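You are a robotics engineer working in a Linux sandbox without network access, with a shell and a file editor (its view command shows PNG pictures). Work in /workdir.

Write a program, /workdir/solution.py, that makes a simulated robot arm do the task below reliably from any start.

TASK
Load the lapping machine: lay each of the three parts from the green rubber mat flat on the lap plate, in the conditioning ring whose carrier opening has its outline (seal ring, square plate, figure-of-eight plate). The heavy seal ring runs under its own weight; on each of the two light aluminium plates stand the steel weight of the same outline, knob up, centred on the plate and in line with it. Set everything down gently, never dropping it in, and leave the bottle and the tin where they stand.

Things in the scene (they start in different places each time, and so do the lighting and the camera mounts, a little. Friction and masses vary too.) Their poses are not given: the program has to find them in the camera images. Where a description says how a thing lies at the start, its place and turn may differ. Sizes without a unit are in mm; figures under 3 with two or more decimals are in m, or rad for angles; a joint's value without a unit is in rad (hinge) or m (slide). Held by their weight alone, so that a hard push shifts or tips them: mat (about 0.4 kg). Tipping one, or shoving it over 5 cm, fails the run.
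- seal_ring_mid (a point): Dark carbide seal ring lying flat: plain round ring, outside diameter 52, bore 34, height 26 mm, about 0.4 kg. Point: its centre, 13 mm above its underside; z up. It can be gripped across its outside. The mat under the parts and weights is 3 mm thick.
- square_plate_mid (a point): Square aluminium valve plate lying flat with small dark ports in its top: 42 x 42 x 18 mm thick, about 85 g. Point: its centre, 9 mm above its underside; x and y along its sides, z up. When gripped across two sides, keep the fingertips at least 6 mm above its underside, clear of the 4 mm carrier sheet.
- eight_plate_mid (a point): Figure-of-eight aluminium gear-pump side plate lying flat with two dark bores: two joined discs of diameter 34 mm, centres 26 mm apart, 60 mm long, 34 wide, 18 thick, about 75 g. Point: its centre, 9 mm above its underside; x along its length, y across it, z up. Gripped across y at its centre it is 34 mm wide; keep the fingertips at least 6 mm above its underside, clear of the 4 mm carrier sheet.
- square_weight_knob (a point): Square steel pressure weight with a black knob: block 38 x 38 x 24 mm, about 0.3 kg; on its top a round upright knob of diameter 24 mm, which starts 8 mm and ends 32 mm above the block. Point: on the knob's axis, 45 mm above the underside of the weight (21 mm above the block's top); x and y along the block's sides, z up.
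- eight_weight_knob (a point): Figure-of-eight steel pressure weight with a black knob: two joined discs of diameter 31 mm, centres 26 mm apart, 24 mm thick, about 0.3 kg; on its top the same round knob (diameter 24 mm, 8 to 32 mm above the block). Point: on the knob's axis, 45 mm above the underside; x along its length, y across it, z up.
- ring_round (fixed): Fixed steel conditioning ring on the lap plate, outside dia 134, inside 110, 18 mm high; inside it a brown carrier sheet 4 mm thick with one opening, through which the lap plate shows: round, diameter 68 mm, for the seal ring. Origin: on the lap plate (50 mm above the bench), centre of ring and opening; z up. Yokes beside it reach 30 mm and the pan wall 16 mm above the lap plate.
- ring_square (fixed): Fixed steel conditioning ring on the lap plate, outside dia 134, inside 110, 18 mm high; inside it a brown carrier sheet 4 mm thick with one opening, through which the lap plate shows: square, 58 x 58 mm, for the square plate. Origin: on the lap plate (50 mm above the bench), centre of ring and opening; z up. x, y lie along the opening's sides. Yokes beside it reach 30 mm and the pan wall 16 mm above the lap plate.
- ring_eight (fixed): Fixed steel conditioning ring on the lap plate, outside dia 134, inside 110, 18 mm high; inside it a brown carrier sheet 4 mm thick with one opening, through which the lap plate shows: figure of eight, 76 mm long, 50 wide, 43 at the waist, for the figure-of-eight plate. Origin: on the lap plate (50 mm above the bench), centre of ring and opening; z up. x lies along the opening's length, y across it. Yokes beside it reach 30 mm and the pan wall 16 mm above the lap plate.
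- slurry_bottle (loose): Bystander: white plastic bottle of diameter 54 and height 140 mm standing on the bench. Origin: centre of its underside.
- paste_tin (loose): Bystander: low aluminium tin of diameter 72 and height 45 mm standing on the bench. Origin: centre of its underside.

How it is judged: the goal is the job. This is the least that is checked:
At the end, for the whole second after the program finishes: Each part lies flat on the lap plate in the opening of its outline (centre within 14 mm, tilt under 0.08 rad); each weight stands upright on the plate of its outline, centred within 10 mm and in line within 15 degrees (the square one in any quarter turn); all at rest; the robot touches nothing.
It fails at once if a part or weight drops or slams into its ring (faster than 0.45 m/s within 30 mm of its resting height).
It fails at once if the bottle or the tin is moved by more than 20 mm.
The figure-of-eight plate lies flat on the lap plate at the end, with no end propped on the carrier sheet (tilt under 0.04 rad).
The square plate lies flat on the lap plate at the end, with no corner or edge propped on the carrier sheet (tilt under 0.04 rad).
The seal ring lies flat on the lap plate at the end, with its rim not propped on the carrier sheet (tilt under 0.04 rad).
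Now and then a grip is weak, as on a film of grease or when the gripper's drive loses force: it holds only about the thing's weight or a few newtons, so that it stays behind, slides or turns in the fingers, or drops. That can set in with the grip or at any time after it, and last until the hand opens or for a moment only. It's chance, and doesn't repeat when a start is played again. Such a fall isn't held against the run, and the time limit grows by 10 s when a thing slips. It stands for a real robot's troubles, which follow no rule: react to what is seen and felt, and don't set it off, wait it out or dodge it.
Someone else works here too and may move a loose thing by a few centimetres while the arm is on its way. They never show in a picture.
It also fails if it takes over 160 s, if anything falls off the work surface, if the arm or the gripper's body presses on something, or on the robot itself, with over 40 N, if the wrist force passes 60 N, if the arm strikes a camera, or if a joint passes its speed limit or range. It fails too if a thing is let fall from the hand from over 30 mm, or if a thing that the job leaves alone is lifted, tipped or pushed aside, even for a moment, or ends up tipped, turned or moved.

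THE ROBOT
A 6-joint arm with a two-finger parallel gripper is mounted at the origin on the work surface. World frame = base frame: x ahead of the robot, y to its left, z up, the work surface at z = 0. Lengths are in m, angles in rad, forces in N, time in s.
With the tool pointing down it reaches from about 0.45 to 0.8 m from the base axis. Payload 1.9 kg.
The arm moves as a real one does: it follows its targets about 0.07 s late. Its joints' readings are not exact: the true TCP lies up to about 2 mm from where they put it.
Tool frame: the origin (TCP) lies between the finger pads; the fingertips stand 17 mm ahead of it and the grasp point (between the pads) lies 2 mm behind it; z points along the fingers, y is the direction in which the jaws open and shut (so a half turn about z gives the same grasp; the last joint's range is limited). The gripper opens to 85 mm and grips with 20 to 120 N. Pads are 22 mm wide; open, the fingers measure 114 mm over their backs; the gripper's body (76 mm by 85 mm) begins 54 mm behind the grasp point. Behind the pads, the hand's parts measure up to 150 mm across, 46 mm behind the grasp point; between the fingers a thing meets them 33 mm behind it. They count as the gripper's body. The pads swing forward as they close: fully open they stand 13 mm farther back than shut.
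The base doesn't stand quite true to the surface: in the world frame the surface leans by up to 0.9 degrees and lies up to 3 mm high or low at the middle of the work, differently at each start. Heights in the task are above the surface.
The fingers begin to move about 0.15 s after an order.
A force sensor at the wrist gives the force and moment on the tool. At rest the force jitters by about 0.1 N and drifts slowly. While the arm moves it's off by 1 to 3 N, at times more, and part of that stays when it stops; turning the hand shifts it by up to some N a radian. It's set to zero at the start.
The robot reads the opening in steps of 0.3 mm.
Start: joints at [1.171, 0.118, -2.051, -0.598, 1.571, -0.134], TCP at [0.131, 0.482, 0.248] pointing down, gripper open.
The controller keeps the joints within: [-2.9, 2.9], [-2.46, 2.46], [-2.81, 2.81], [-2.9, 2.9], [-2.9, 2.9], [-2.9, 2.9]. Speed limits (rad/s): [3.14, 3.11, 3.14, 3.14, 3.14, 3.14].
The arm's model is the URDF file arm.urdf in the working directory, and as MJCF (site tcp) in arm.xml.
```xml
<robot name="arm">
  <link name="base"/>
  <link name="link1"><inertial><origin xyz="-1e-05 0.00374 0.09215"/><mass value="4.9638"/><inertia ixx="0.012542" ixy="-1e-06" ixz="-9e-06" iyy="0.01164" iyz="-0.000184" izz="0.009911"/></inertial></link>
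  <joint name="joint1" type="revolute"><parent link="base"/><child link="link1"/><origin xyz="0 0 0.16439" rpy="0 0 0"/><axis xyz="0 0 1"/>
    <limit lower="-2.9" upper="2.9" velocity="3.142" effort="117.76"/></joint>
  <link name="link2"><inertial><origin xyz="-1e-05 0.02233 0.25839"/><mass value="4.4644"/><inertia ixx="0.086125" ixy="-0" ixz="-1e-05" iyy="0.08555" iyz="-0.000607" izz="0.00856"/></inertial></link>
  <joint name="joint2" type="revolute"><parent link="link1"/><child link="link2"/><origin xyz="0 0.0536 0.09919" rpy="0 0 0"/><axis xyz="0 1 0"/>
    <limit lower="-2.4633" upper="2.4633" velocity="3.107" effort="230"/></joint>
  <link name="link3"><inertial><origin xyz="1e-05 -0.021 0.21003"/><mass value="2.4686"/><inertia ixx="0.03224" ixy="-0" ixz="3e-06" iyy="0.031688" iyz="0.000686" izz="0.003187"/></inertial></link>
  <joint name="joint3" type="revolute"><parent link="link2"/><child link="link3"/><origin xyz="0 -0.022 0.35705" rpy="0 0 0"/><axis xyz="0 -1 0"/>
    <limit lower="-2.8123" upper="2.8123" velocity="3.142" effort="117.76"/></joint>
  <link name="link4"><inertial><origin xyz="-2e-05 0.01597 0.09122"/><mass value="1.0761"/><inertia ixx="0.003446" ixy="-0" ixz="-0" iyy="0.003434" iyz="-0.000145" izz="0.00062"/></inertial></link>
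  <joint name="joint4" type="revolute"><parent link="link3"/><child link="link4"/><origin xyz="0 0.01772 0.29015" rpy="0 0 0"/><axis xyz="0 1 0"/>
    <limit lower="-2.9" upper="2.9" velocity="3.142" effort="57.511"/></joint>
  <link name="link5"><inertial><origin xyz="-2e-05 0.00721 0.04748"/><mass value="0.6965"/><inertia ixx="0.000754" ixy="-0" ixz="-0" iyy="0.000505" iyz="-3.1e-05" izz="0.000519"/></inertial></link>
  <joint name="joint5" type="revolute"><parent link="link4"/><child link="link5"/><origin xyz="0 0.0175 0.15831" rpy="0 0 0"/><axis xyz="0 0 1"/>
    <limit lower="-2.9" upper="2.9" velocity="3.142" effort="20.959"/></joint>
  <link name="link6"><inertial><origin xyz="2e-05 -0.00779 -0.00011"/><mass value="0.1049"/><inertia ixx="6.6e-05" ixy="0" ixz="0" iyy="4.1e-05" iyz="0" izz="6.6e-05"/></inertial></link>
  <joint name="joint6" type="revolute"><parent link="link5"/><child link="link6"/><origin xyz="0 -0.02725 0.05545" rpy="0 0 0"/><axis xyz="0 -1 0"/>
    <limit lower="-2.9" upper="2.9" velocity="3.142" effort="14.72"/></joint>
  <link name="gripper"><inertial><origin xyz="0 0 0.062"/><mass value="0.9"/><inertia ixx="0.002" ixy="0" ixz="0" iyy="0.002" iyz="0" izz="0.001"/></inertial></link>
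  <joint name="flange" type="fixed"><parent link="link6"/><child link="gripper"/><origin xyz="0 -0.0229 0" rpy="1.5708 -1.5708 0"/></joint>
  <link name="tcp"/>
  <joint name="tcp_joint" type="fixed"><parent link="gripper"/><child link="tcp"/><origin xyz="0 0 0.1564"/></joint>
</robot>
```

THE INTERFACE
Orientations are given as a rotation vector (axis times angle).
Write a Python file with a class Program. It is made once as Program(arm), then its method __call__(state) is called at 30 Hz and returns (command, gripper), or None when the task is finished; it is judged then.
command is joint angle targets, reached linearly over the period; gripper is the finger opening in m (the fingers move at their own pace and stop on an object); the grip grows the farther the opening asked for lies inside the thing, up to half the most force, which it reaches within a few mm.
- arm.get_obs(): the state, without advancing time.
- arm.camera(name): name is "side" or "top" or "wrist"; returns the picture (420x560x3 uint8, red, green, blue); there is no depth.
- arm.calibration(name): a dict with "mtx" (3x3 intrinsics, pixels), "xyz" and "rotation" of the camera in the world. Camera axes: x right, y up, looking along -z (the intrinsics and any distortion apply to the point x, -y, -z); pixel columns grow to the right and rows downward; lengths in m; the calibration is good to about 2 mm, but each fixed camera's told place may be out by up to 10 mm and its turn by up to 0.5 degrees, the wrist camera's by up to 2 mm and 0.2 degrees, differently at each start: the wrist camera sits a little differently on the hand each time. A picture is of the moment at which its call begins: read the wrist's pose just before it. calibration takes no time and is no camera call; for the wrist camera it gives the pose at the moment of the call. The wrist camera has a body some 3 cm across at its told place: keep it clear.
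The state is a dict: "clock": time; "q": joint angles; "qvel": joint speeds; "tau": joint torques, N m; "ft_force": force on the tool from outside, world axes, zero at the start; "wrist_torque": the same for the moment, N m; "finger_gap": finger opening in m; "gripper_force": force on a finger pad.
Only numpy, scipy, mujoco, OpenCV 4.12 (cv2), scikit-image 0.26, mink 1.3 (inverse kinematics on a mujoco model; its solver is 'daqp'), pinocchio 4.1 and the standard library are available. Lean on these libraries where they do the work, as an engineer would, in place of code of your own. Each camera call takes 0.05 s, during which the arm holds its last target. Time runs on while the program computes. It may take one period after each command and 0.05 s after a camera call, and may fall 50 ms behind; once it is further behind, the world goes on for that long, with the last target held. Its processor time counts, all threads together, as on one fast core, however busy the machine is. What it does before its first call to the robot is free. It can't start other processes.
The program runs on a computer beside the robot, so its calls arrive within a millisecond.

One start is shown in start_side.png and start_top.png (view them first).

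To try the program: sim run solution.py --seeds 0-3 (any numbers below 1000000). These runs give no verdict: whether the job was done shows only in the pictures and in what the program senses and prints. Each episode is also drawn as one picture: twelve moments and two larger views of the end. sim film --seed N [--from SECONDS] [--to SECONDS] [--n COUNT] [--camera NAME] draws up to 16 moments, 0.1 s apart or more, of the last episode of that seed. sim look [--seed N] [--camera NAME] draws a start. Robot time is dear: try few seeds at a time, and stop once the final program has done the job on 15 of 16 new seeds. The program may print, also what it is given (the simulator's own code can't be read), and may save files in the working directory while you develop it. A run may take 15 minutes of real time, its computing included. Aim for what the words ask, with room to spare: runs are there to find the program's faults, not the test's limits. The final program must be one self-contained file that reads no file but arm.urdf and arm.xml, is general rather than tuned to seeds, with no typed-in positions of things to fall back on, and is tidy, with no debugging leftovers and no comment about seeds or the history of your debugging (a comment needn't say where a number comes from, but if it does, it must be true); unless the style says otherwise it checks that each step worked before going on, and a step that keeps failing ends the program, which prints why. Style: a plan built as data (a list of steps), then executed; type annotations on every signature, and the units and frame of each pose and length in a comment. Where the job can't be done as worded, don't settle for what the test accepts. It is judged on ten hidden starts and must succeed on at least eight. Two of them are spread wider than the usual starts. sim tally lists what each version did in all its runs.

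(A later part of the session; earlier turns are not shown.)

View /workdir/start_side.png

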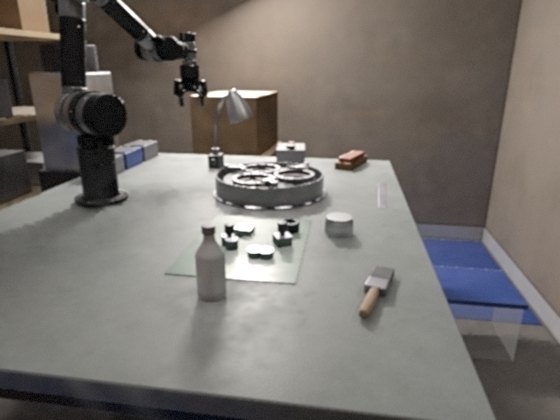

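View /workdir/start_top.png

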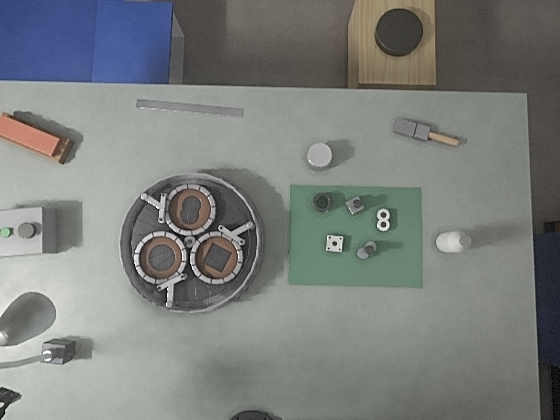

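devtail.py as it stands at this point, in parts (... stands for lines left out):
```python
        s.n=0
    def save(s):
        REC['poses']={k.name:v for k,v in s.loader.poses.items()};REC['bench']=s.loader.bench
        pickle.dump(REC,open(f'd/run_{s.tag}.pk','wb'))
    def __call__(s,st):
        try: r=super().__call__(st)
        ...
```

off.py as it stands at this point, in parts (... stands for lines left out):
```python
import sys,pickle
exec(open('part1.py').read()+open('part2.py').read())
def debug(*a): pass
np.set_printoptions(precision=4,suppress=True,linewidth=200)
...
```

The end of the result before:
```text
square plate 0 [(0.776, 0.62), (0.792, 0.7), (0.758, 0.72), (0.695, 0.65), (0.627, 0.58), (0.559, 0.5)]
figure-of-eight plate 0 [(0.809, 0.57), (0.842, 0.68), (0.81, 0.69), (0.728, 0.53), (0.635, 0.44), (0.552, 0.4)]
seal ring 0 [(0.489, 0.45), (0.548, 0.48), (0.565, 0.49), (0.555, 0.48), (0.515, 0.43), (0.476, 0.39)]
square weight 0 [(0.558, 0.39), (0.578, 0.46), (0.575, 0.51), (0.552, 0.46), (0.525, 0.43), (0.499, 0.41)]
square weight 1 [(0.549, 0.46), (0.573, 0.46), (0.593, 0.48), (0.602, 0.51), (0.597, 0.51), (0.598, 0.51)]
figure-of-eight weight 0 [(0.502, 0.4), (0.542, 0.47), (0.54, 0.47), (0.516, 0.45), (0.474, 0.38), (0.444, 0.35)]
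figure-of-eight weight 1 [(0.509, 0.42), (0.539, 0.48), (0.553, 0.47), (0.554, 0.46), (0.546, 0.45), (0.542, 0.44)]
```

```bash
cd /workdir; cat > t7.py <<'E'
exec(open('off.py').read())
R,V=load(469034);T=np.array(R['ticks']);print(T[(T[:,0]>38.9)&(T[:,0]<39.5)][:,:9])
P={e[1]:e[3] for e in R['ev'] if e[2]==18}
print(np.linalg.inv(P['figure-of-eight plate'])@P['square weight'],P['figure-of-eight plate'][:3,3])
R,V=load(465738);T=np.array(R['ticks']);print(T[(T[:,0]>28.5)&(T[:,0]<33.5)][::3,:9])
E
python3 t7.py; sim film --seed 4 --from 38.8 --to 39.4 --n 4 --camera wrist
```

```text
[[38.9167  0.3692  0.69   -0.2184  0.0461  0.      0.4402 -0.3793  0.044 ]
 [38.95    0.6192  0.593   0.3109  0.0461  0.      0.4402 -0.3793  0.0424]
 [38.9833  0.7159  0.6142  0.5704  0.0461  0.      0.4402 -0.3793  0.0406]
 [39.0167  0.72    0.8015  0.5304  0.0461  0.      0.4402 -0.3793  0.0387]
 [39.05    0.5     0.3431  1.0419  0.0461  0.      0.4402 -0.3793  0.0367]
 [39.0833  0.8617  0.4828  0.6788  0.0461  0.      0.4402 -0.3793  0.0348]
 [39.1167  0.7226  0.7285  0.0338  0.0461  0.      0.4402 -0.3793  0.0331]
 [39.15    0.9907  0.412  -0.0872  0.0461  0.      0.4402 -0.3793  0.0317]
 [39.1833  0.2018  0.9355  0.0063  0.0461  0.      0.4402 -0.3793  0.0306]
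 [39.2167  0.3278  1.0182 -0.2521  0.0461  0.      0.4402 -0.3793  0.0299]
 [39.25   -2.7772  1.3584  5.2221  0.0461  0.      0.4394 -0.3783  0.0305]
 [39.2833  0.1815  1.6959 -1.2066  0.0461  0.      0.4394 -0.3783  0.0306]
 [39.3167 -0.6828  0.9367 -1.7248  0.0461  0.      0.4394 -0.3783  0.0316]
 [39.35    0.264   0.5448  0.4949  0.0461  0.      0.4394 -0.3783  0.0339]
 [39.3833  0.1807  0.3016  0.1556  0.0461  0.      0.4394 -0.3783  0.0378]
 [39.4167  0.5091  0.379  -0.3596  0.0461  0.      0.4394 -0.3783  0.0432]
 [39.45    0.3731  0.6173 -1.7595  0.0461  0.      0.4394 -0.3783  0.0499]
 [39.4833  0.9442  0.3312 -2.0261  0.0461  0.      0.4394 -0.3783  0.0575]]
[[ 0.0105  0.9999  0.     -0.0095]
 [-0.9999  0.0105 -0.     -0.0669]
 [-0.     -0.      1.      0.    ]
 [ 0.      0.      0.      1.    ]] [ 0.4402 -0.3792  0.0049]
[[28.5167  0.1674  0.0791 -0.1237  0.06    0.      0.4803 -0.1212  0.0238]
 [28.6167  0.1236 -0.1035 -0.24    0.0587  0.      0.4803 -0.1212  0.0238]
 [28.7167  0.1178 -0.0406 -0.3017  0.0442  0.      0.4803 -0.1212  0.0238]
 [28.8167  0.0573  0.0115 -0.7987  0.0402 61.8194  0.4803 -0.1212  0.0238]
 [28.9167  0.0446 -0.2325 -1.0361  0.0402 61.8186  0.4803 -0.1212  0.0251]
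 [29.0167  0.6011 -0.2342 -1.75    0.0402 61.8117  0.4803 -0.1212  0.0336]
 [29.1167  0.1948 -0.8593 -1.1699  0.0402 61.8151  0.4803 -0.1212  0.0387]
 [29.2167  0.3263 -0.4691  0.1815  0.0402 61.8264  0.4803 -0.1212  0.0388]
 [29.4333  0.4116 -0.0876 -0.6815  0.0402 61.8205  0.4803 -0.1212  0.04  ]
 [29.5333 -0.1071 -0.3231 -1.7767  0.0402 61.8125  0.4803 -0.1212  0.0525]
 [29.6333  0.0766  0.004  -4.0076  0.0402 61.8023  0.4803 -0.1212  0.0782]
 [29.7333  0.1641  0.7153 -1.94    0.0402 61.8107  0.4803 -0.1212  0.1062]
 [29.8333  0.4864 -0.2065 -0.8319  0.0402 61.8133  0.4803 -0.1212  0.1238]
 [29.9333  1.008  -0.68    1.6487  0.0402 61.8293  0.4803 -0.1212  0.1275]
 [30.0333  0.0693 -0.034  -1.2104  0.0402 61.826   0.4803 -0.121   0.1275]
 [30.1333  0.3534 -0.2385 -0.9379  0.0402 61.8258  0.4805 -0.1188  0.1275]
 [30.2333 -0.2904 -1.0355 -0.6013  0.0402 61.8255  0.4811 -0.1124  0.1275]
 [30.3333 -0.4007 -1.6155 -0.9841  0.0402 61.8248  0.4822 -0.1004  0.1275]
 [30.4333  1.1172 -1.9998 -1.5678  0.0402 61.8237  0.4838 -0.0821  0.1275]
 [30.5333  0.1062 -1.5191 -1.4987  0.0402 61.8228  0.4861 -0.0577  0.1275]
 [30.6333  0.8237 -2.3117 -0.0559  0.0402 61.8205  0.4888 -0.0277  0.1275]
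 [30.7333  0.8459 -1.7684 -0.1496  0.0402 61.8183  0.492   0.0068  0.1275]
 [30.8333 -0.4695 -0.3335  0.4384  0.0402 61.8149  0.4954  0.0444  0.1275]
 [30.9333  0.7532 -0.7245 -1.0133  0.0402 61.812   0.499   0.0835  0.1275]
 [31.0333  0.7144  0.1914  0.3843  0.0402 61.8089  0.5025  0.1224  0.1275]
 [31.1333  0.1311  0.0567  0.2532  0.0402 61.8056  0.5059  0.1595  0.1275]
 [31.2333 -0.6697  1.042  -0.7095  0.0402 61.8025  0.509   0.1931  0.1275]
 [31.3333  1.4288 -0.0022 -1.4864  0.0413 29.5186  0.5116  0.2219  0.1275]
 [31.4333  1.2689  0.7161 -0.4768  0.0418  5.1467  0.5138  0.2451  0.1275]
 [31.5333  0.3294  1.469  -0.9909  0.0391 60.379   0.5153  0.2619  0.1275]
 [31.6333  0.4686  0.7662 -0.8823  0.0391 60.3798  0.5163  0.2726  0.1275]
 [31.7333  0.0901 -0.03   -1.113   0.0391 60.3795  0.5168  0.278   0.1275]
 [31.8333  0.3023  0.3221 -1.5229  0.0391 60.3801  0.5169  0.2795  0.1275]
 [31.9333  0.1364 -0.251  -1.1246  0.0391 60.3798  0.5169  0.2795  0.1272]
 [32.0333  0.1037 -0.7163  0.09    0.0391 60.3895  0.5169  0.2795  0.1178]
 [32.1333  0.6477 -0.3903  1.2768  0.0391 60.4056  0.5169  0.2795  0.1021]
 [32.2333  0.0979 -0.2307 -2.4177  0.0391 60.3847  0.5169  0.2795  0.0975]
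 [32.3333 -0.184  -0.5224 -2.5108  0.0391 60.383   0.5169  0.2795  0.0975]
 [32.4833  0.0649 -0.5267 -1.0653  0.0391 60.3989  0.5169  0.2795  0.0968]
 [32.5833  0.2126 -0.5195 -1.1956  0.0391 60.3991  0.5169  0.2795  0.0933]
 [32.6833  0.7931 -0.2474  0.3667  0.0391 60.4087  0.5169  0.2795  0.0876]
 [32.7833 -0.0092  0.0711 -0.2748  0.0391 60.4035  0.5169  0.2795  0.0824]
 [32.8833 -0.275  -0.452  -1.5568  0.0391 60.3975  0.5169  0.2795  0.0798]
 [32.9833 -1.1619 -0.8294  5.0652  0.0391 61.3162  0.5169  0.2795  0.0795]
 [33.0833 -0.513  -0.579   4.3495  0.0391 61.1306  0.5169  0.2795  0.0787]
 [33.1833 -0.9317 -0.3896  4.4161  0.0391 61.1539  0.5169  0.2795  0.0775]
 [33.2833 -1.8331 -0.6495 10.2281  0.0391 61.9003  0.5175  0.2798  0.0792]
 [33.3833 -1.4437 -0.8836  8.8619  0.0391 61.7216  0.5175  0.2798  0.0792]
 [33.4833 -0.3371 -0.1675 -0.6327  0.045   0.      0.5175  0.2798  0.0792]]
picture: /workdir/pics/part_0_4.png
```

```bash
cd /workdir; python3 - <<'E'
s=open('part1.py').read()
s=s.replace('KNOB = Prism("round", 24 * MM, 32 * MM, 56 * MM)','KNOB = Prism("round", 24 * MM, 32 * MM, 56 * MM, bevel=0.9 * MM)')
s=s.replace("bore=34 * MM),)","bore=34 * MM, bevel=0.6 * MM),)").replace("tip_height=8.5","tip_height=8")
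s=s.replace('''def transform(''','''def backed(tool: Array, distance: float) -> Array:
    """The tool drawn back along its own axis by `distance` (m)."""
    return tool @ make_pose((0, 0, -distance))


def transform(''')
s=s.replace('''    @cached_property
    def hull''','''    def centre(self, pose: Array) -> Array:
        """Its middle (m, world frame) when it stands at `pose`."""
        return transform(pose, np.array([0, 0, self.height / 2]))

    def shift(self, before: Array, after: Array) -> float:
        """How far (m) its rims move from one pose to the other."""
        return float(np.linalg.norm(transform(after - before, self.hull), axis=1).max())

    @cached_property
    def hull''')
a=s.index("def turns_of")
s=s[:a]+'''def turns_of(shape: Shape, pose: Array) -> list[Array]:
    """`pose` turned on the spot to every distinct heading, 7.5 degrees apart."""
    count = 48 // (shape.symmetry or 48) if tilt_of(pose) < 0.1 else 48
    return [nudged(pose, np.array([0, 0, 0, 0, 0, k * np.pi / 24])) for k in range(count)]


def tumbles_of(shape: Shape, ground: Array) -> list[Array]:
    """The shape leaning or lying on its side in every way, on the origin of the pose `ground`."""
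    sides = np.arange(12 // (shape.symmetry or 12)) * np.pi / 6
    poses = []
    for yaw, lean, side in itertools.product(np.arange(20) * np.pi / 10, (0.3, 0.6, 0.9, 1.25, np.pi / 2), sides):
        turn = spin(yaw) @ make_pose(turn=(lean, 0, 0)) @ spin(side)
        hull = transform(turn, shape.hull)
        poses.append(ground @ make_pose((*-shape.centre(turn)[:2], -hull[:, 2].min())) @ turn)
    return poses


def candidates(views: Sequence[View], shape: Shape, guesses: Sequence[Array], reach: Sequence[float],
               freedom: Array = RESTING, count: int = 3, step: float = 1.5 * MM) -> list[Match]:
    """Search the first view and fit the likeliest poses to all views; the best comes first."""
    radii = (5, 3, 2) if len(views) == 1 else (8, 6, 4, 3, 2)
    return sorted((fit(views, shape, pose, freedom, radii)
                   for pose in search(views[0], shape, guesses, reach, count, step)),
                  key=lambda match: -match.merit)
'''
s=s.replace("    centre = guesses[0][:2, 3]\n","    centre = shape.centre(guesses[0])[:2]\n")
s=s.replace('''        lines = []

        def add(''','''        lines = [(np.zeros((0, 3)), np.zeros((0, 3)), np.zeros(0))]

        def add(''') if False else s
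open('part1.py','w').write(s)

s=open('part2.py').read()
s=s.replace("((0, 16, -38), (14, 12, 12)),","((0, 19, -38), (14, 15, 12)),").replace("((0, 24, -70), (20, 20, 22))","((0, 25, -70), (20, 21, 22))")
s=s.replace('''        self.tree = KDTree(self.points)
''','''        self.tree = KDTree(self.points)
        self.from_pan = np.linalg.inv(poses[PAN])
''')
a=s.index("    def room(");b=s.index("# ---------------------------------------------------------------- moving")
s=s[:a]+'''    def room(self, tools: Iterable[Array], gap: float, load: Load | None = None) -> float:
        """Narrowest gap (m) between the things and the hand with its load, over the tool poses.

        It is zero if they would scrape the mat or the carrier sheets.
        """
        boxes = [*finger_boxes(gap), *BODY_BOXES, self.camera_box]
        if load:
            held = transform(load.pose, load.shape.hull)
            boxes.append(((held.max(axis=0) + held.min(axis=0)) / 2, np.ptp(held, axis=0) / 2))
        corners = np.vstack([centre + half * CORNERS for centre, half in boxes])
        narrowest = self.RANGE
        for tool in tools:
            x, y, z = transform(self.from_pan @ tool, corners).T
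            if np.any(z < np.where(np.hypot(x, y) < PAN_RADIUS, LAP_TOP + SHEET, MAT_TOP) + 1.5 * MM):
                return 0.0
            near = self.tree.query_ball_point(transform(tool, np.array([0, 0, -0.05])), 0.16)
            points = transform(np.linalg.inv(tool), self.points[near]).T.copy()
            for centre, half in boxes:
                beyond = np.maximum(np.abs(points - centre[:, None]) - half[:, None], 0)
                narrowest = min(narrowest, np.sqrt(np.sum(beyond ** 2, axis=0).min(initial=1.0)))
            if narrowest == 0:
                break
        return float(narrowest)


'''+s[b:]
s=s.replace("np.array([[camera - (15 * MM, 0, 0), np.array([35, 20, 20]) * MM]])","camera - (15 * MM, 0, 0), np.array([35, 20, 20]) * MM")
s=s.replace("MAT_TOP, LAP_TOP = 3 * MM, 50 * MM  # above the bench\n","MAT_TOP, LAP_TOP = 3 * MM, 50 * MM  # above the bench\nSHEET = 4 * MM  # thickness of the carrier sheets\nPAN_RADIUS = PAN.prisms[0].width / 2\n")
a=s.index("class Robot:")
s=s[:a]+'''class Robot:
    """Straight-line moves that watch the wrist force and the grip."""

    def __init__(self, arm: Any) -> None:
        self.arm = arm
        model = mujoco.MjModel.from_xml_path("arm.xml")
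        self.configuration = mink.Configuration(model)
        self.task = mink.FrameTask("tcp", "site", position_cost=1.0, orientation_cost=0.3)
        self.limits = [mink.ConfigurationLimit(model)]
        self.joint_ranges = model.jnt_range
        self.state = arm.get_obs()
        self.q = np.array(self.state["q"])  # the joint targets
        self.tool = self.forward(self.q)  # the tool pose they give
        self.opening = FULL_OPENING
        self.load: Load | None = None
        self.last_held = self.tool  # the tool pose at which the load was last felt in the fingers
        # The wrist camera's told place, and its true less its told place; m, tool frame.
        self.camera = transform(np.linalg.inv(self.tool), arm.calibration("wrist")["xyz"])
        self.mount_error = np.zeros(3)

    def forward(self, q: Array) -> Array:
        self.configuration.update(q)
        return self.configuration.get_transform_frame_to_world("tcp", "site").as_matrix()

    def inverse(self, tool: Array, q: Array, rounds: int = 3) -> Array | None:
        """Joint angles (rad) near `q` that give the tool pose, if there are any."""
        self.configuration.update(q)
        self.task.set_target(mink.SE3.from_matrix(tool))
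        for _ in range(rounds):
            step = mink.solve_ik(self.configuration, [self.task], 1.0, "daqp", 1e-5, limits=self.limits)
            self.configuration.integrate_inplace(step, 1.0)
        error = np.linalg.norm(self.task.compute_error(self.configuration))
        return self.configuration.q.copy() if error < 1e-3 else None

    def reaches(self, tool: Array) -> bool:
        """Whether the arm can take up the tool pose with every joint well within its range."""
        bearing = np.arctan2(tool[1, 3], tool[0, 3])
        last = np.clip(bearing - heading(tool)[0], *self.joint_ranges[5])
        q = self.inverse(tool, np.r_[bearing, self.q[1:5], last], rounds=12)
        return q is not None and bool(np.all(np.abs(q) < self.joint_ranges[:, 1] - 0.08))

    def measured(self) -> Array:
        """The tool pose by the joints' readings."""
        return self.forward(self.state["q"])

    def holding(self) -> bool:
        """Whether the fingers stand as far apart as the load, squeezed a little, is wide."""
        return abs(self.state["finger_gap"] - (self.load.shape.grip_width - 1 * MM)) < 3.5 * MM

    def wait(self, duration: float) -> Motion:
        for _ in range(round(duration / PERIOD)):
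            yield self.q, self.opening

    def look(self, settle: float = 0.2) -> Motion:
        """Returns a wrist view with the hand blanked out, and the tool pose it was taken at."""
        yield from self.wait(settle)
        self.state = self.arm.get_obs()
        calibration = dict(self.arm.calibration("wrist"))
        picture = self.arm.camera("wrist")
        tool = self.measured()
        calibration["xyz"] = calibration["xyz"] + tool[:3, :3] @ self.mount_error
        view = View(picture, calibration)
        palm = np.array([0, 0, -75 * MM]), np.array([16, 90, 12]) * MM
        for centre, half in (*finger_boxes(self.state["finger_gap"]), palm):
            view.blank(transform(tool, centre + half * CORNERS))
        return view, tool

    def aim(self, tool: Array) -> Motion:
        """One period's move to a nearby tool pose."""
        q = self.inverse(tool, self.q)
        if q is None or np.abs(q - self.q).max() > 2.7 * PERIOD:
            raise Setback("the arm cannot follow the move")
        self.q, self.tool = q, tool
        yield self.q, self.opening

    def move(self, goal: Array, speed: float = 0.45, knock: float = 12.0) -> Motion:
        """Minimum-jerk move with a peak `speed` (m/s), cut short by a `knock` (N) or a lost load."""
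        a, b = coordinates(self.tool), coordinates(goal)
        distance, turn = np.linalg.norm((b - a)[:3]), np.linalg.norm((b - a)[3:])
        # Such a move peaks at 1.9 times its mean speed and at 5.8 * length / duration**2.
        duration = max(1.9 * distance / speed, np.sqrt(5.8 * distance / ACCELERATION),
                       1.9 * turn / TURN_RATE, np.sqrt(5.8 * turn / TURN_ACCELERATION), 0.2)
        rest = self.state["ft_force"].copy()
        share, pace = 0.0, 1.0
        while share < 1 and pace > 0:
            share = min(1.0, share + pace * PERIOD / duration)
            yield from self.aim(tool_at(a + (b - a) * share ** 3 * (10 - 15 * share + 6 * share ** 2)))
            if np.linalg.norm(self.state["ft_force"] - rest) > knock:
                yield from self.halt()
                raise Setback("the hand ran into something")
            if pace < 1 or (self.load and not self.holding()):
                pace -= 0.2
            elif self.load:
                self.last_held = self.measured()
        if pace < 1:
            raise Setback(f"the {self.load.shape.name} slipped out of the fingers")

    def halt(self) -> Motion:
        """Take the targets back to where the arm is."""
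        self.q = self.q + np.clip(self.state["q"] - self.q, -0.04, 0.04)
        self.tool = self.forward(self.q)
        yield self.q, self.opening

    def touch_down(self, depth: float) -> Motion:
        """Creep down at most `depth` (m) until something bears; returns whether it did."""
        start, forces = self.tool, []
        for sunk in np.r_[np.zeros(5), np.arange(0, depth, CREEP * PERIOD)]:
            yield from self.aim(raised(start, -sunk))
            forces.append(self.state["ft_force"][2])
            if sunk and min(forces[-2:]) - np.median(forces) > TOUCH:
                yield from self.halt()
                return True
        return False

    def set_fingers(self, opening: float) -> Motion:
        """Order an opening (m) and wait until the fingers have come to rest."""
        self.opening = opening
        yield from self.wait(0.25)
        gaps = []
        while len(gaps) < 4 or (np.ptp(gaps[-4:]) > 0.5 * MM and len(gaps) < 60):
            gaps.append(self.state["finger_gap"])
            yield self.q, self.opening
'''
s=s.replace("PERIOD = 1 / 30\n","""PERIOD = 1 / 30
ACCELERATION = 1.6  # m/s^2
TURN_RATE, TURN_ACCELERATION = 1.6, 7.0  # rad/s, rad/s^2
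CREEP = 10 * MM  # per second, when feeling for a surface
TOUCH = 2.5  # N
""")
open('part2.py','w').write(s)
E
cat > part3.py <<'E'


# ---------------------------------------------------------------- knowing where things are

# The least merit at which a match is believed.
SEEN = {SQUARE_PLATE: 0.5, EIGHT_PLATE: 0.55, SEAL: 0.38, SQUARE_WEIGHT: 0.4, EIGHT_WEIGHT: 0.4,
        ROUND_RING: 0.45, SQUARE_RING: 0.45, EIGHT_RING: 0.45, PAN: 0.3, BOTTLE: 0.4, TIN: 0.3}


class Sighting(NamedTuple):
    """A thing's pose according to one view, taken at the tool pose `tool`."""
    shape: Shape
    pose: Array
    view: View
    tool: Array


class Scene:
    """What is known of the bench and the things on it."""

    def __init__(self) -> None:
        self.poses: dict[Shape, Array] = {}
        self.lost: set[Shape] = set()  # things whose pose is only a rough guess
        self.bench = np.zeros(3)  # its height (m) is bench @ (x, y, 1) in the world frame
        self.mat = np.zeros((0, 3))  # its outline (m, world frame)
        self.top_error = np.zeros(3)  # m, world frame: the top camera's true less its told place

    def on_bench(self, place: Sequence[float], height: float = 0.0, yaw: float = 0.0) -> Array:
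        """Upright pose at `place` (m, world xy), `height` (m) above the bench."""
        x, y = place[:2]
        return make_pose((x, y, self.bench @ (x, y, 1) + height),
                         (self.bench[1], -self.bench[0], 0)) @ spin(yaw)

    def inside_mat(self, place: Sequence[float]) -> float:
        """How far (m) `place` (m, world xy) lies inside the mat's edge; negative outside."""
        return cv2.pointPolygonTest(self.mat[:, :2].astype(np.float32), tuple(map(float, place[:2])), True)

    def floor(self, place: Array) -> float:
        """Height (m) above the bench of the lap plate, mat or bench at `place` (m, world xy)."""
        if np.linalg.norm(place[:2] - self.poses[PAN][:2, 3]) < PAN_RADIUS:
            return LAP_TOP
        return MAT_TOP if self.inside_mat(place) > 0 else 0.0

    def apart(self, a: Shape, b: Shape) -> float:
        """Horizontal distance (m) between two things."""
        return float(np.linalg.norm(self.poses[a][:2, 3] - self.poses[b][:2, 3]))

    def seat(self, base: Shape) -> Array:
        """The pose that a thing should have in the ring, or on the plate, `base`."""
        return self.poses[base] @ make_pose((0, 0, 0 if base in RINGS else base.height))

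    def misplacement(self, shape: Shape, base: Shape) -> tuple[float, float]:
        """How far (m) and by what angle (rad) a thing is off its seat."""
        offset = np.linalg.inv(self.seat(base)) @ self.poses[shape]
        turn = abs(wrap(yaw_of(offset), shape.period)) if shape.symmetry else 0.0
        return float(np.linalg.norm(offset[:3, 3])), max(turn, tilt_of(offset))

    def free_spot(self, near: Array, without: Shape | None = None) -> Array:
        """A pose on the mat well clear of every thing but `without`, close to `near` (m, world xy)."""
        points = np.vstack([transform(pose, shape.hull) for shape, pose in self.poses.items()
                            if shape is not without])
        low, high = self.mat.min(axis=0), self.mat.max(axis=0)
        places = np.array([place for place in itertools.product(*(np.arange(low[i], high[i], 0.01) for i in (0, 1)))
                           if self.inside_mat(place) > 0.04 and np.hypot(*place) > 0.48])
        room = np.minimum(KDTree(points[:, :2]).query(places)[0], 0.085)
        return self.on_bench(places[np.argmax(room - 0.15 * np.linalg.norm(places - near[:2], axis=1))], MAT_TOP)

    def note(self, shape: Shape, match: Match) -> None:
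        if match.merit < SEEN[shape]:
            raise Setback(f"the {shape.name} was not found (merit {match.merit:.2f})")
        self.poses[shape] = match.pose

    def find_mat_and_machine(self, top: View) -> None:
        colours = cv2.cvtColor(cv2.GaussianBlur(top.picture, (0, 0), 1), cv2.COLOR_RGB2HSV)
        patches, _ = cv2.findContours(cv2.inRange(colours, (50, 50, 20), (90, 255, 255)),
                                      cv2.RETR_EXTERNAL, cv2.CHAIN_APPROX_SIMPLE)
        if not patches:
            raise Setback("the green mat was not found")
        self.mat = top.on_level(cv2.convexHull(max(patches, key=cv2.contourArea))[:, 0], MAT_TOP)
        rows, columns = top.usable.shape
        middle = self.on_bench(top.on_level(np.array([[columns / 2, rows / 2]]), 0)[0])
        self.note(PAN, candidates([top], PAN, [middle], (0.35, 0.55), count=4, step=3 * MM)[0])

    def adjust(self, sightings: Sequence[Sighting]) -> Array:
        """Fit the bench's plane, the things' places and the wrist camera's mount to the sightings.

        Returns the correction (m, tool frame) to the camera's place.
        """
        heights = {shape: LAP_TOP if shape in RINGS else MAT_TOP for shape, *_ in sightings}

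        def unpack(values: Array) -> tuple[Array, Array, dict[Shape, Array]]:
            return values[:3], np.r_[values[3:5], 0], dict(zip(heights, values[5:].reshape(-1, 2)))

        def misfit(values: Array) -> Array:
            bench, mount, places = unpack(values)
            errors = [bench[:2] / 0.02, mount / (4 * MM)]
            for shape, seen, view, tool in sightings:
                x, y = places[shape]
                true = np.array([x, y, bench @ (x, y, 1) + heights[shape]]) - tool[:3, :3] @ mount
                pixels = view.project(np.array([true, seen[:3, 3]]) + (0, 0, 0.7 * shape.height))
                errors.append(pixels[0] - pixels[1])
            return np.concatenate(errors)

        start = np.concatenate([np.zeros(5), *(self.poses[shape][:2, 3] for shape in heights)])
        self.bench, mount, places = unpack(
            least_squares(misfit, start, loss="soft_l1", f_scale=0.5, x_scale=MM, max_nfev=20).x)
        for shape, place in places.items():
            self.poses[shape] = self.on_bench(place, heights[shape], yaw_of(self.poses[shape]))
        self.poses[PAN] = self.on_bench(np.mean([self.poses[ring][:2, 3] for ring in RINGS], axis=0))
        return mount

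    def find_bystanders(self, top: View) -> None:
        """Find the bottle and the tin round the mat, and line the top camera up by a plate."""
        plate, seen = max(((plate, candidates([top], plate, [self.poses[plate]], (0.025, 0.025))[0])
                           for plate in (SQUARE_PLATE, EIGHT_PLATE)), key=lambda pair: pair[1].merit)
        shift = (self.poses[plate][:3, 3] - seen.pose[:3, 3]) * (seen.merit > 0.4)
        top.blank(self.mat)
        top.blank(transform(self.poses[PAN], PAN.hull))
        middle = (self.mat.min(axis=0) + self.mat.max(axis=0))[:2] / 2
        for shape in (BOTTLE, TIN):
            # A tall thing looks different from place to place, hence the tiles.
            matches = [candidates([top], shape, [self.on_bench(middle + tile)], (0.1, 0.1), count=1, step=2.5 * MM)[0]
                       for tile in itertools.product((-0.2, 0, 0.2), (-0.3, -0.1, 0.1, 0.3))]
            self.note(shape, max(matches, key=lambda match: match.merit))
            top.blank(transform(self.poses[shape], shape.hull))
            self.poses[shape] = make_pose(shift) @ self.poses[shape]
        self.mat = self.mat + shift
        self.top_error = self.top_error + shift

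    def is_another(self, shape: Shape, pose: Array) -> bool:
        """Whether a match for `shape` at `pose` lies inside a different thing."""
        return any(np.linalg.norm(shape.centre(pose) - other.centre(self.poses[other])) < 0.022
                   for other in LOOSE if other is not shape and other not in self.lost)

    def track(self, view: View, shape: Shape) -> bool:
        """Update a resting thing's pose, searching round about if it has moved; whether it was seen."""
        last = self.poses[shape]
        match = fit([view], shape, last, RESTING)
        if match.sight < 0.5:
            return False
        if match.merit < SEEN[shape] + 0.1:
            rivals = [rival for rival in candidates([view], shape, turns_of(shape, last), (0.06, 0.06))
                      if rival.merit > match.score + 0.05 and not self.is_another(shape, rival.pose)]
            match = rivals[0] if rivals else match
        if match.merit >= SEEN[shape]:
            self.poses[shape] = match.pose
        return match.merit >= SEEN[shape]

    def track_around(self, view: View, shape: Shape) -> None:
        """Track the things that stand near `shape` and are not hidden under a weight."""
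        for other in (*LOOSE, BOTTLE, TIN):
            covered = other in (SQUARE_PLATE, EIGHT_PLATE) and any(
                self.apart(other, weight) < 0.02 for weight in (SQUARE_WEIGHT, EIGHT_WEIGHT))
            if other is not shape and other not in self.lost and not covered and self.apart(shape, other) < 0.17:
                self.track(view, other)

    def recognise(self, views: Sequence[View], shape: Shape, place: Array) -> bool:
        """Look for a lost thing round `place` (m, world xy), upright at first, then tumbled."""
        floors = {self.floor(place[:2] + offset) > 0.02 for offset in 0.1 * CORNERS[::2, :2]}
        heights = [h for raised_floor in floors for h in ((LAP_TOP + 2 * MM, LAP_TOP + 0.018) if raised_floor else (MAT_TOP,))]
        upright = [turns_of(shape, self.on_bench(place, height)) for height in heights]
        tumbled = [tumbles_of(shape, self.on_bench(place, LAP_TOP + 0.008 if high else MAT_TOP)) for high in floors]
        matches = []
        for groups, count, sure in ((upright, 3, SEEN[shape] + 0.08), (tumbled, 6, SEEN[shape] - 0.05)):
            for guesses in groups:
                matches += [match for match in candidates(views, shape, guesses, (0.1, 0.1), FREE, count, 2 * MM)
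                            if not self.is_another(shape, match.pose)]
            if matches and (best := max(matches, key=lambda match: match.merit)).merit > sure:
                self.poses[shape] = self.settled(views, shape, best)
                self.lost.discard(shape)
                return True
        return False

    def settled(self, views: Sequence[View], shape: Shape, match: Match) -> Array:
        """The match's pose, laid flat on the floor or on a plate if the pictures allow that."""
        place = match.pose[:3, 3]
        floor = self.floor(place)
        for height in (floor, floor + SQUARE_PLATE.height):
            flat = self.on_bench(place, height, yaw_of(match.pose))
            if abs(flat[2, 3] - place[2]) < 5 * MM and tilt_of(match.pose) < 0.12:
                resting = fit(views, shape, flat, RESTING)
                if resting.merit > match.merit - 0.06:
                    return resting.pose
        return match.pose


# ---------------------------------------------------------------- choosing a grasp

HOVER = 85 * MM  # back from a grip, to look from
SNUG = 5 * MM  # with less room than this round the hand, a neighbour is moved aside first


@dataclass(frozen=True)
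class Grasp:
    tool: Array  # in the thing's frame
    opening: float  # m, while the fingers go round it
    goal: Array  # the pose that the thing is to be set down at
    room: float  # m, round the open hand


def grips_of(shape: Shape) -> list[tuple[Array, float]]:
    """Tool poses in the thing's frame that grip it, each with its pitch (rad) about the jaws' axis.

    In all of them the pads reach down to the shape's tip height and no lower.
    """
    middle = (shape.tip_height + shape.height) / 2
    sides = 12 if shape is SEAL or KNOB in shape.prisms else shape.symmetry
    grips = []
    for side, pitch in itertools.product(range(sides), (0, -0.4, 0.4, -0.8, 0.8)):
        ahead = (middle - shape.tip_height - 11 * MM * abs(np.sin(pitch))) / np.cos(pitch)
        tool = pointing_down((0, 0, middle), 2 * np.pi * side / sides) @ make_pose(turn=(0, pitch, 0))
        grips.append((backed(tool, tip_reach(shape.grip_width) - ahead), pitch))
    return grips


def choose_grasp(robot: Robot, scene: Scene, shape: Shape, goals: Sequence[Array]) -> Grasp | None:
    """The grasp and goal that leave most room at both ends and bend the wrist least."""
    around = Surroundings(scene.poses, shape, robot.camera)

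    def strain(tool: Array) -> float:
        yaw, lean = heading(tool)
        twist, lean = abs(yaw - np.arctan2(tool[1, 3], tool[0, 3])), np.linalg.norm(lean)
        return 0.1 * twist ** 2 + 3 * lean if twist < 2.6 and lean < 0.9 else np.inf

    def room_at(tool: Array, opening: float) -> float:
        return around.room([backed(tool, back) for back in (0, 0.02, 0.045, HOVER)], opening)

    def crowding(room: float) -> float:
        return 2 * (1 - room / around.RANGE) ** 2 + 4 * MM / room if room > 1.5 * MM else np.inf

    grips = grips_of(shape)

    @cache
    def picking(index: int) -> tuple[float, float, float]:
        """Cost, opening (m) and room (m) of the best way to put the fingers round the thing."""
        tool = scene.poses[shape] @ grips[index][0]
        ways = []
        for play, penalty in ((18 * MM, 0), (12 * MM, 0.4), (8 * MM, 1.2)):
            room = room_at(tool, shape.grip_width + play)
            ways.append((crowding(room) + penalty, shape.grip_width + play, room))
            if room >= around.RANGE:
                break
        return min(ways) if robot.reaches(tool) else (np.inf, 0, 0)

    now = heading(robot.tool)[0]
    options = []
    for index, (grip, pitch) in enumerate(grips):
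        pick = scene.poses[shape] @ grip
        if (cost := strain(pick) + 0.15 * abs(heading(pick)[0] - now) + 6 * abs(pitch)) < np.inf:
            options += [(cost + strain(goal @ grip) + 0.3 * abs(heading(goal @ grip)[0] - heading(pick)[0]),
                         index, goal) for goal in goals]
    least, best = np.inf, None
    for cost, index, goal in sorted(options, key=lambda option: option[0]):
        if cost >= least:
            break
        pick_cost, opening, room = picking(index)
        place = goal @ grips[index][0]
        if (cost := cost + pick_cost) < least:
            cost += crowding(room_at(place, shape.grip_width + RELEASE)) / 2
            if cost < least and robot.reaches(place):
                least, best = cost, Grasp(grips[index][0], opening, goal, room)
    return best


# ---------------------------------------------------------------- the job

@dataclass(frozen=True)
class Step:
    """One line of the plan: the `Loader` method to run and the things it works on."""
    action: str
    things: tuple[Shape, ...] = ()

    def __str__(self) -> str:
        return " ".join([self.action, " -> ".join(shape.name for shape in self.things)]).strip()


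PLAN = (
    Step("survey"),
    Step("feel_mat"),
    Step("load", (SEAL, ROUND_RING)),
    Step("load", (SQUARE_PLATE, SQUARE_RING)),
    Step("load", (EIGHT_PLATE, EIGHT_RING)),
    Step("recheck", (SQUARE_PLATE, SQUARE_RING)),
    Step("load", (SQUARE_WEIGHT, SQUARE_PLATE)),
    Step("recheck", (EIGHT_PLATE, EIGHT_RING)),
    Step("load", (EIGHT_WEIGHT, EIGHT_PLATE)),
    Step("recheck", (SQUARE_WEIGHT, SQUARE_PLATE)),
    Step("recheck", (SEAL, ROUND_RING)),
)
ATTEMPTS = 5
SEATED = 4.5 * MM, 0.09  # m and rad off its seat, beyond which a thing is set down afresh
RELEASE = 9 * MM  # by which the fingers open to let go


class Loader:
    """The steps of the plan."""

    def __init__(self, robot: Robot) -> None:
        self.robot = robot
        self.scene = Scene()

    def execute(self, plan: Sequence[Step]) -> Motion:
        """Run the steps in order; one that keeps failing ends the program."""
        for step in plan:
            for attempt in range(1, ATTEMPTS + 1):
                try:
                    yield from self.empty_hand()
                    yield from getattr(self, step.action)(*step.things)
                    break
                except Setback as setback:
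                    self.say(f"{step}, attempt {attempt}: {setback}")
            else:
                self.say(f"stopped, because '{step}' failed {ATTEMPTS} times")
                return
        self.say("the machine is loaded")

    def say(self, news: str) -> None:
        print(f"{self.robot.state['clock']:5.1f} s: {news}")

    # ------------------------------------------------------------ steps

    def survey(self) -> Motion:
        """Find everything: roughly from the top camera, then exactly from the wrist."""
        robot, scene = self.robot, self.scene
        if not scene.poses:
            self.first_top = self.top_view()
        top = self.first_top
        scene.find_mat_and_machine(top)
        pan, mat = scene.poses[PAN][:3, 3], (scene.mat.min(axis=0) + scene.mat.max(axis=0)) / 2
        # High enough to pass the lamp beside the start pose.
        yield from robot.move(raised(robot.tool, 0.39 - robot.tool[2, 3]))
        yield from robot.move(pointing_down((*pan[:2], 0.39), 0), speed=0.55)
        sightings = []
        for centre, height, shapes, reach in ((pan, LAP_TOP, RINGS, (0.13, 0.13)),
                                              (mat, MAT_TOP, LOOSE, np.ptp(scene.mat, axis=0)[:2] / 2 + 0.02)):
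            looks = []
            # Offsets (m, world axes) from the centre on the bench, and yaws (rad).
            for offset, yaw in (((-0.02, 0, 0.3), 0), ((0, 0.07, 0.26), -0.8), ((0, -0.06, 0.26), 0.5)):
                yield from robot.move(pointing_down(centre * (1, 1, 0) + offset, yaw), speed=0.55)
                looks.append((yield from robot.look(settle=0.25)))
            for shape in shapes:
                guesses = turns_of(shape, scene.on_bench(centre, height))
                scene.note(shape, candidates([view for view, _ in looks], shape, guesses, reach, LEVEL)[0])
                for view, tool in looks:
                    match = fit([view], shape, scene.poses[shape], RESTING)
                    if match.merit > SEEN[shape]:
                        sightings.append(Sighting(shape, match.pose, view, tool))
        robot.mount_error += scene.adjust(sightings)
        scene.find_bystanders(top)

    def feel_mat(self) -> Motion:
        """Touch the mat near the plates, which gives its height better than the camera does."""
        robot, scene = self.robot, self.scene
        spot = scene.free_spot((scene.poses[SQUARE_PLATE][:2, 3] + scene.poses[EIGHT_PLATE][:2, 3]) / 2)
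        robot.opening = 6 * MM
        around = Surroundings(scene.poses, None, robot.camera)
        tools = [pointing_down(spot[:3, 3] + (0, 0, tip_reach(robot.opening)), yaw) for yaw in (0, 0.5, -0.5, 1, -1, -1.5)]
        tool = max(tools, key=lambda tool: around.room([raised(tool, 5 * MM)], robot.opening))
        yield from self.travel(raised(tool, HOVER))
        view, _ = yield from robot.look()
        for shape in LOOSE:
            scene.track(view, shape)
        if Surroundings(scene.poses, None, robot.camera).room([raised(tool, 5 * MM)], robot.opening) < SNUG:
            raise Setback("the spot is no longer free")
        yield from robot.move(raised(tool, 8 * MM), speed=0.12, knock=8.0)
        touched = yield from robot.touch_down(15 * MM)
        error = robot.measured()[2, 3] - tool[2, 3]
        yield from robot.move(raised(tool, HOVER), speed=0.25, knock=30.0)
        if not touched:
            raise Setback("the mat was not felt")
        scene.bench = scene.bench + (0, 0, error)
        scene.poses = {shape: raised(pose, error) for shape, pose in scene.poses.items()}
        robot.mount_error[2] -= error

    def load(self, shape: Shape, base: Shape) -> Motion:
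        """Bring a thing to its seat in the ring, or on the plate, `base`, and see that it sits there."""
        scene = self.scene
        if shape in scene.lost:
            yield from self.find(shape)
        if not self.seated(shape, base):
            goals = [scene.seat(base) @ spin(k * shape.period) for k in range(shape.symmetry or 12)]
            yield from self.make_way(shape, goals)
            yield from self.carry(shape, goals)
            distance, angle = scene.misplacement(shape, base)
            self.say(f"the {shape.name} is {distance / MM:.1f} mm and {np.degrees(angle):.1f} degrees off its seat")
            if not self.seated(shape, base):
                scene.lost.add(shape)
                raise Setback(f"the {shape.name} is off its seat")

    def recheck(self, shape: Shape, base: Shape) -> Motion:
        """Look again at a thing loaded earlier, and load it afresh if it has been disturbed."""
        if shape not in self.scene.lost:
            yield from self.visit(shape)
        yield from self.load(shape, base)

    def seated(self, shape: Shape, base: Shape) -> bool:
        return bool(np.all(np.less(self.scene.misplacement(shape, base), SEATED)))

    # ------------------------------------------------------------ looking

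    def top_view(self) -> View:
        calibration = dict(self.robot.arm.calibration("top"))
        calibration["xyz"] = calibration["xyz"] + self.scene.top_error
        return View(self.robot.arm.camera("top"), calibration)

    def observe(self, shape: Shape) -> Motion:
        """Look at a thing and its neighbours from where the hand is."""
        view, _ = yield from self.robot.look()
        seen = self.scene.track(view, shape)
        self.scene.track_around(view, shape)
        if not seen:
            self.scene.lost.add(shape)
            raise Setback(f"the {shape.name} is not where it should be")

    def viewpoint(self, place: Array, height: float) -> Array:
        """A tool pose `height` (m) over the floor at `place` (m, world xy), within reach."""
        radius, bearing = np.hypot(*place[:2]), np.arctan2(place[1], place[0])
        x, y = place[:2] * np.clip(radius, 0.42, 0.76) / radius
        z = self.scene.on_bench(place, self.scene.floor(place) + height)[2, 3]
        return pointing_down((x, y, z), bearing + np.clip(wrap(heading(self.robot.tool)[0] - bearing), -1.5, 1.5))

    def visit(self, shape: Shape) -> Motion:
        """Go over a thing and look at it."""
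        self.robot.opening = FULL_OPENING
        yield from self.travel(self.viewpoint(self.scene.poses[shape][:2, 3], 0.135))
        yield from self.observe(shape)

    def find(self, shape: Shape) -> Motion:
        """Search for a lost thing: where it was last, then ever farther from there."""
        robot, scene = self.robot, self.scene
        robot.opening = FULL_OPENING
        last = scene.poses[shape][:2, 3]
        low, high = scene.mat.min(axis=0)[:2], scene.poses[PAN][:2, 3] + PAN_RADIUS
        places = [np.array(place) for place in itertools.product(
            np.linspace(low[0] + 0.04, high[0] - 0.04, 3), np.arange(low[1] + 0.05, high[1], 0.16))]
        for place in [last, *sorted((p for p in places if np.linalg.norm(p - last) > 0.08),
                                    key=lambda p: np.linalg.norm(p - last))[:5]]:
            over = self.viewpoint(place, 0.19)
            views = []
            for offset in ((0, 0, 0), (-0.03, 0.055, 0.02), (-0.03, -0.055, 0.02)):  # m, tool frame
                yield from self.travel(over @ make_pose(offset))
                views.append((yield from robot.look())[0])
            if scene.recognise(views, shape, place):
                scene.track_around(views[0], shape)
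                self.say(f"found the {shape.name}, tilted by {np.degrees(tilt_of(scene.poses[shape])):.0f} degrees")
                return
        raise Setback(f"the {shape.name} is nowhere to be seen")

    def see_load(self) -> Motion:
        """Returns the pose (tool frame) that the load has slid to in the fingers, or None if unclear."""
        robot = self.robot
        view, tool = yield from robot.look(settle=0.1)
        shape, held = robot.load.shape, robot.load.pose
        # Flat pads leave it free to sink, and to turn about the jaws' axis and about its own.
        freedom = np.kron(np.eye(2), tool[:3, :3]) @ np.diag([1e-6, 0.002, 0.01, 1e-6, 0.1, 0.2])
        match = fit([view], shape, tool @ held, freedom)
        if match.score < SEEN[shape] + 0.1:
            sunk = [fit([view], shape, tool @ make_pose((0, 0, depth)) @ held, freedom, (8, 5, 3, 2))
                    for depth in np.arange(5 * MM, shape.height - shape.tip_height, 5 * MM)]
            match = max(match, *sunk, key=lambda other: other.score - 0.05 * (other is not match))
        if not robot.holding():
            raise Setback(f"the {shape.name} slipped out of the fingers")
        return np.linalg.inv(tool) @ match.pose if match.score > SEEN[shape] - 0.08 else None

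    # ------------------------------------------------------------ handling

    def travel(self, goal: Array, speed: float = 0.5) -> Motion:
        """Go up, across and down to the tool pose `goal`, crossing as low as the things allow."""
        robot, scene = self.robot, self.scene
        around = Surroundings(scene.poses, robot.load and robot.load.shape, robot.camera)
        start = robot.tool
        gap = max(robot.opening, robot.state["finger_gap"])
        for z in np.arange(max(start[2, 3], goal[2, 3]), 0.4, 6 * MM):
            over = raised(start, z - start[2, 3]), raised(goal, z - goal[2, 3])
            if around.room(between(*over), gap, robot.load) > 20 * MM:
                break
        if z - start[2, 3] > 1 * MM:
            yield from robot.move(over[0], speed)
        yield from robot.move(over[1], speed)
        if z - goal[2, 3] > 1 * MM:
            yield from robot.move(goal, speed / 2)

    def make_way(self, shape: Shape, goals: Sequence[Array]) -> Motion:
        """If the thing cannot well go straight to a goal, move a neighbour aside or stand it up."""
        robot, scene = self.robot, self.scene
        top = self.top_view()
        for bystander in (BOTTLE, TIN):
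            scene.track(top, bystander)
        grasp = choose_grasp(robot, scene, shape, goals)
        if grasp and grasp.room >= SNUG:
            return
        neighbours = sorted((other for other in LOOSE if other is not shape and scene.apart(shape, other) < 0.1
                             and scene.floor(scene.poses[other][:3, 3]) < LAP_TOP),
                            key=lambda other: scene.apart(shape, other))
        tumbled = [shape] if grasp is None and tilt_of(scene.poses[shape]) > 0.3 else []
        for other in tumbled + neighbours:
            spot = scene.free_spot(scene.poses[other][:2, 3], without=other)
            spots = [spot @ spin(k * np.pi / 6) for k in range(12)]
            aside = choose_grasp(robot, scene, other, spots)
            if aside and (other is shape or self.frees(other, shape, goals, grasp)):
                self.say(f"moving the {other.name} to a free spot on the mat first")
                yield from self.carry(other, spots)
                return

    def frees(self, other: Shape, shape: Shape, goals: Sequence[Array], grasp: Grasp | None) -> bool:
        """Whether taking `other` away would leave more room for `shape` than `grasp` has."""
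        emptier = copy.copy(self.scene)
        emptier.poses = {thing: pose for thing, pose in self.scene.poses.items() if thing is not other}
        better = choose_grasp(self.robot, emptier, shape, goals)
        return better is not None and (grasp is None or better.room > grasp.room + 2 * MM)

    def approach(self, shape: Shape, goals: Sequence[Array]) -> Motion:
        """Bring the open fingertips just over the thing, following it if it moves; returns the grasp."""
        robot, scene = self.robot, self.scene
        close = shape.height - shape.tip_height + 8 * MM
        for _ in range(4):
            grasp = choose_grasp(robot, scene, shape, goals)
            if grasp is None:
                raise Setback(f"there is no room to grip the {shape.name}")
            robot.opening = grasp.opening
            yield from self.travel(backed(scene.poses[shape] @ grasp.tool, HOVER))
            for speed in (0.15, 0.05):
                planned = scene.poses[shape]
                yield from self.observe(shape)
                tool = scene.poses[shape] @ grasp.tool
                room = Surroundings(scene.poses, shape, robot.camera).room(
                    between(robot.tool, tool, 10 * MM), grasp.opening)
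                if shape.shift(planned, scene.poses[shape]) > 7 * MM or room < min(grasp.room / 2, SNUG):
                    self.say(f"the {shape.name} or a neighbour has moved")
                    break
                yield from robot.move(backed(tool, close), speed, knock=8.0)
            else:
                return grasp
        raise Setback(f"the {shape.name} does not stay put")

    def carry(self, shape: Shape, goals: Sequence[Array]) -> Motion:
        """Pick the thing up, set it down at one of the goals, and see where it came to rest."""
        robot, scene = self.robot, self.scene
        grasp = yield from self.approach(shape, goals)
        scene.lost.add(shape)
        yield from robot.move(scene.poses[shape] @ grasp.tool, speed=0.06, knock=7.0)
        yield from robot.set_fingers(shape.grip_width - 10 * MM)
        robot.load, robot.last_held = Load(shape, np.linalg.inv(grasp.tool)), robot.tool
        if not robot.holding():
            raise Setback(f"the fingers did not close on the {shape.name}")
        yield from robot.move(raised(robot.tool, 15 * MM), speed=0.1, knock=20.0)
        held = yield from self.see_load()
        if held is None or shape.shift(robot.load.pose, held) > 6 * MM:
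            yield from robot.touch_down(16 * MM)
            yield from self.let_go()
            raise Setback(f"the {shape.name} did not come up as it was gripped")
        yield from self.set_down(grasp.goal)
        scene.lost.discard(shape)
        if tilt_of(grasp.tool @ DOWN) > 0.1:
            yield from self.visit(shape)
        else:
            yield from self.observe(shape)

    def set_down(self, goal: Array) -> Motion:
        """Take the load to the pose `goal`, lower it until it bears, and let go."""
        robot = self.robot
        shape = robot.load.shape
        yield from self.travel(raised(goal @ np.linalg.inv(robot.load.pose), 25 * MM), speed=0.4)
        held = yield from self.see_load()
        slid = held is None or shape.shift(robot.load.pose, held) > 4.5 * MM
        if slid:
            self.say(f"the {shape.name} may have slid in the fingers")
            if held is not None and shape.symmetry:
                # Only its turn about the vertical is made good; it levels itself as it lands.
                twist = yaw_of(np.linalg.inv(robot.load.pose) @ held)
                robot.load = Load(shape, robot.load.pose @ spin(twist))
        tool = goal @ np.linalg.inv(robot.load.pose)
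        gap = 25 * MM if slid else 7 * MM
        yield from robot.move(raised(tool, gap), speed=0.05, knock=7.0)
        if not (yield from robot.touch_down(gap + 4 * MM)):
            self.say(f"the {shape.name} was not felt to land")
        yield from self.let_go()
        self.scene.poses[shape] = goal

    def let_go(self) -> Motion:
        """Open the fingers and draw the hand back to where it can see what it held."""
        robot = self.robot
        load, robot.load = robot.load, None
        yield from robot.set_fingers(load.shape.grip_width + RELEASE)
        yield from robot.move(backed(robot.tool, 70 * MM), speed=0.25, knock=20.0)
        robot.opening = FULL_OPENING
        yield from robot.wait(0.2)

    def empty_hand(self) -> Motion:
        """After a setback, put down whatever is still in the fingers, or note where it was lost."""
        robot, scene = self.robot, self.scene
        if robot.load is None:
            return
        shape = robot.load.shape
        pose = robot.last_held @ robot.load.pose
        if robot.holding():
            yield from robot.move(raised(robot.tool, 20 * MM), speed=0.1, knock=30.0)
            spot = scene.free_spot(pose[:2, 3], without=shape)
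            yield from self.set_down(spot @ spin(yaw_of(pose)))
        else:
            scene.poses[shape] = scene.on_bench(pose[:2, 3], scene.floor(pose[:3, 3]), yaw_of(pose))
            yield from self.let_go()


class Program:
    def __init__(self, arm: Any) -> None:
        self.robot = Robot(arm)
        self.motion = Loader(self.robot).execute(PLAN)

    def __call__(self, state: dict[str, Any]) -> tuple[Array, float] | None:
        self.robot.state = state
        return next(self.motion, None)
E
sed -i 's/^import itertools/import copy\nimport itertools/' part1.py
cat > devtail.py <<'E'

import pickle,time
np.set_printoptions(precision=1,suppress=True,linewidth=200)
REC={'views':[],'ticks':[],'ev':[]}
def now(): return PROG.robot.state['clock']
_tr=Scene.track
def tr(s,v,sh):
    last=s.poses[sh];r=_tr(s,v,sh);m=rate([v],sh,s.poses[sh])
    d=(s.poses[sh][:3,3]-last[:3,3])*1e3
    if m.sight>=.5: print(f'  {now():5.1f} track v{v.idx} {sh.name} {r} s={m.score:.2f} vis={m.sight:.2f}',d[:2],'MOVED' if np.linalg.norm(d)>5 else '')
    REC['ev'].append(('track',sh.name,v.idx,s.poses[sh],last,None));return r
Scene.track=tr
_rc=Scene.recognise
def rc(s,vs,sh,pl):
    r=_rc(s,vs,sh,pl);print(f'  {now():5.1f} recognise',[v.idx for v in vs],sh.name,r,round(rate(vs,sh,s.poses[sh]).merit,2),s.poses[sh][:3,3]*1e3)
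    for v in vs: REC['ev'].append(('rec',sh.name,v.idx,s.poses[sh],pl,dict((k.name,p) for k,p in s.poses.items())))
    return r
Scene.recognise=rc
_nt=Scene.note
def nt(s,sh,m): print(f'  note {sh.name} {m.merit:.2f}');_nt(s,sh,m)
Scene.note=nt
_lk=Robot.look
def lk(s,*a,**k):
    s.lastlook=yield from _lk(s,*a,**k)
    return s.lastlook
Robot.look=lk
_sl=Loader.see_load
def sl(s):
    h=yield from _sl(s);v,tool=s.robot.lastlook;L=s.robot.load;p=L.pose if h is None else h
    print(f'  {now():5.1f} held v{v.idx} {L.shape.name} {h is not None} s={rate([v],L.shape,tool@p).score:.2f} shift {L.shape.shift(L.pose,p)*1e3:.1f}',(p-L.pose)[:3,3]*1e3,np.degrees(Rotation.from_matrix(p[:3,:3]@L.pose[:3,:3].T).as_rotvec()))
    REC['ev'].append(('held',L.shape.name,v.idx,tool@p,tool@L.pose,tool));return h
Loader.see_load=sl
_td=Robot.touch_down
def td(s,d):
    z=s.tool[2,3];r=yield from _td(s,d);print(f'  {now():5.1f} touch {r} sunk {(z-s.measured()[2,3])*1e3:.1f} of {d*1e3:.0f}',s.state['ft_force']);return r
Robot.touch_down=td
_cg=choose_grasp
def choose_grasp(r,sc,sh,g):
    x=_cg(r,sc,sh,g);print(f'  {now():5.1f} grasp {sh.name}',x and f'open {x.opening*1e3:.0f} room {x.room*1e3:.1f} pitch {tilt_of(x.tool@DOWN):.1f}');return x
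_vi=View.__init__
def vi(s,p,c):
    _vi(s,p,c);s.idx=len(REC['views']);REC['views'].append((p,dict(c),s.usable,now()))
View.__init__=vi
_P=Program
class Program(_P):
    def __init__(s,arm):
        global PROG
        PROG=s;super().__init__(arm);s.loader=s.motion.gi_frame.f_locals['self'];s.tag=int(abs(arm.calibration('top')['xyz'][0])*1e6);print('tag',s.tag);s.weak=False
    def save(s):
        sc=s.loader.scene;REC['poses']={k.name:v for k,v in sc.poses.items()};REC['bench']=sc.bench;REC['mat']=sc.mat
        print('bench',sc.bench*1e3,'mount',s.robot.mount_error*1e3,'top',sc.top_error*1e3)
        pickle.dump(REC,open(f'd/run_{s.tag}.pk','wb'))
    def __call__(s,st):
        try: r=super().__call__(st)
        except Exception:
            import traceback;print(traceback.format_exc());r=None
        REC['ticks'].append((st['clock'],*st['ft_force'],st['finger_gap'],st['gripper_force'],*s.robot.tool[:3,3],*st['q'],*st['wrist_torque']))
        w=bool(s.robot.load) and st['gripper_force']<40
        if w and not s.weak: print(f'  {now():5.1f} WEAK',st['gripper_force'],st['finger_gap'])
        s.weak=w
        if st['clock']>157: r=None
        if r is None: s.save()
        return r
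E
echo 'cat part1.py part2.py part3.py > solution.py; cat solution.py devtail.py > dev.py' > b.sh
sed -i "s/+open('part2.py').read()/+open('part2.py').read()+open('part3.py').read()/" off.py
mkdir -p old; mv d/run_* old/; sh b.sh; sim run dev.py --seeds 4 > o2.txt; cat o2.txt
```

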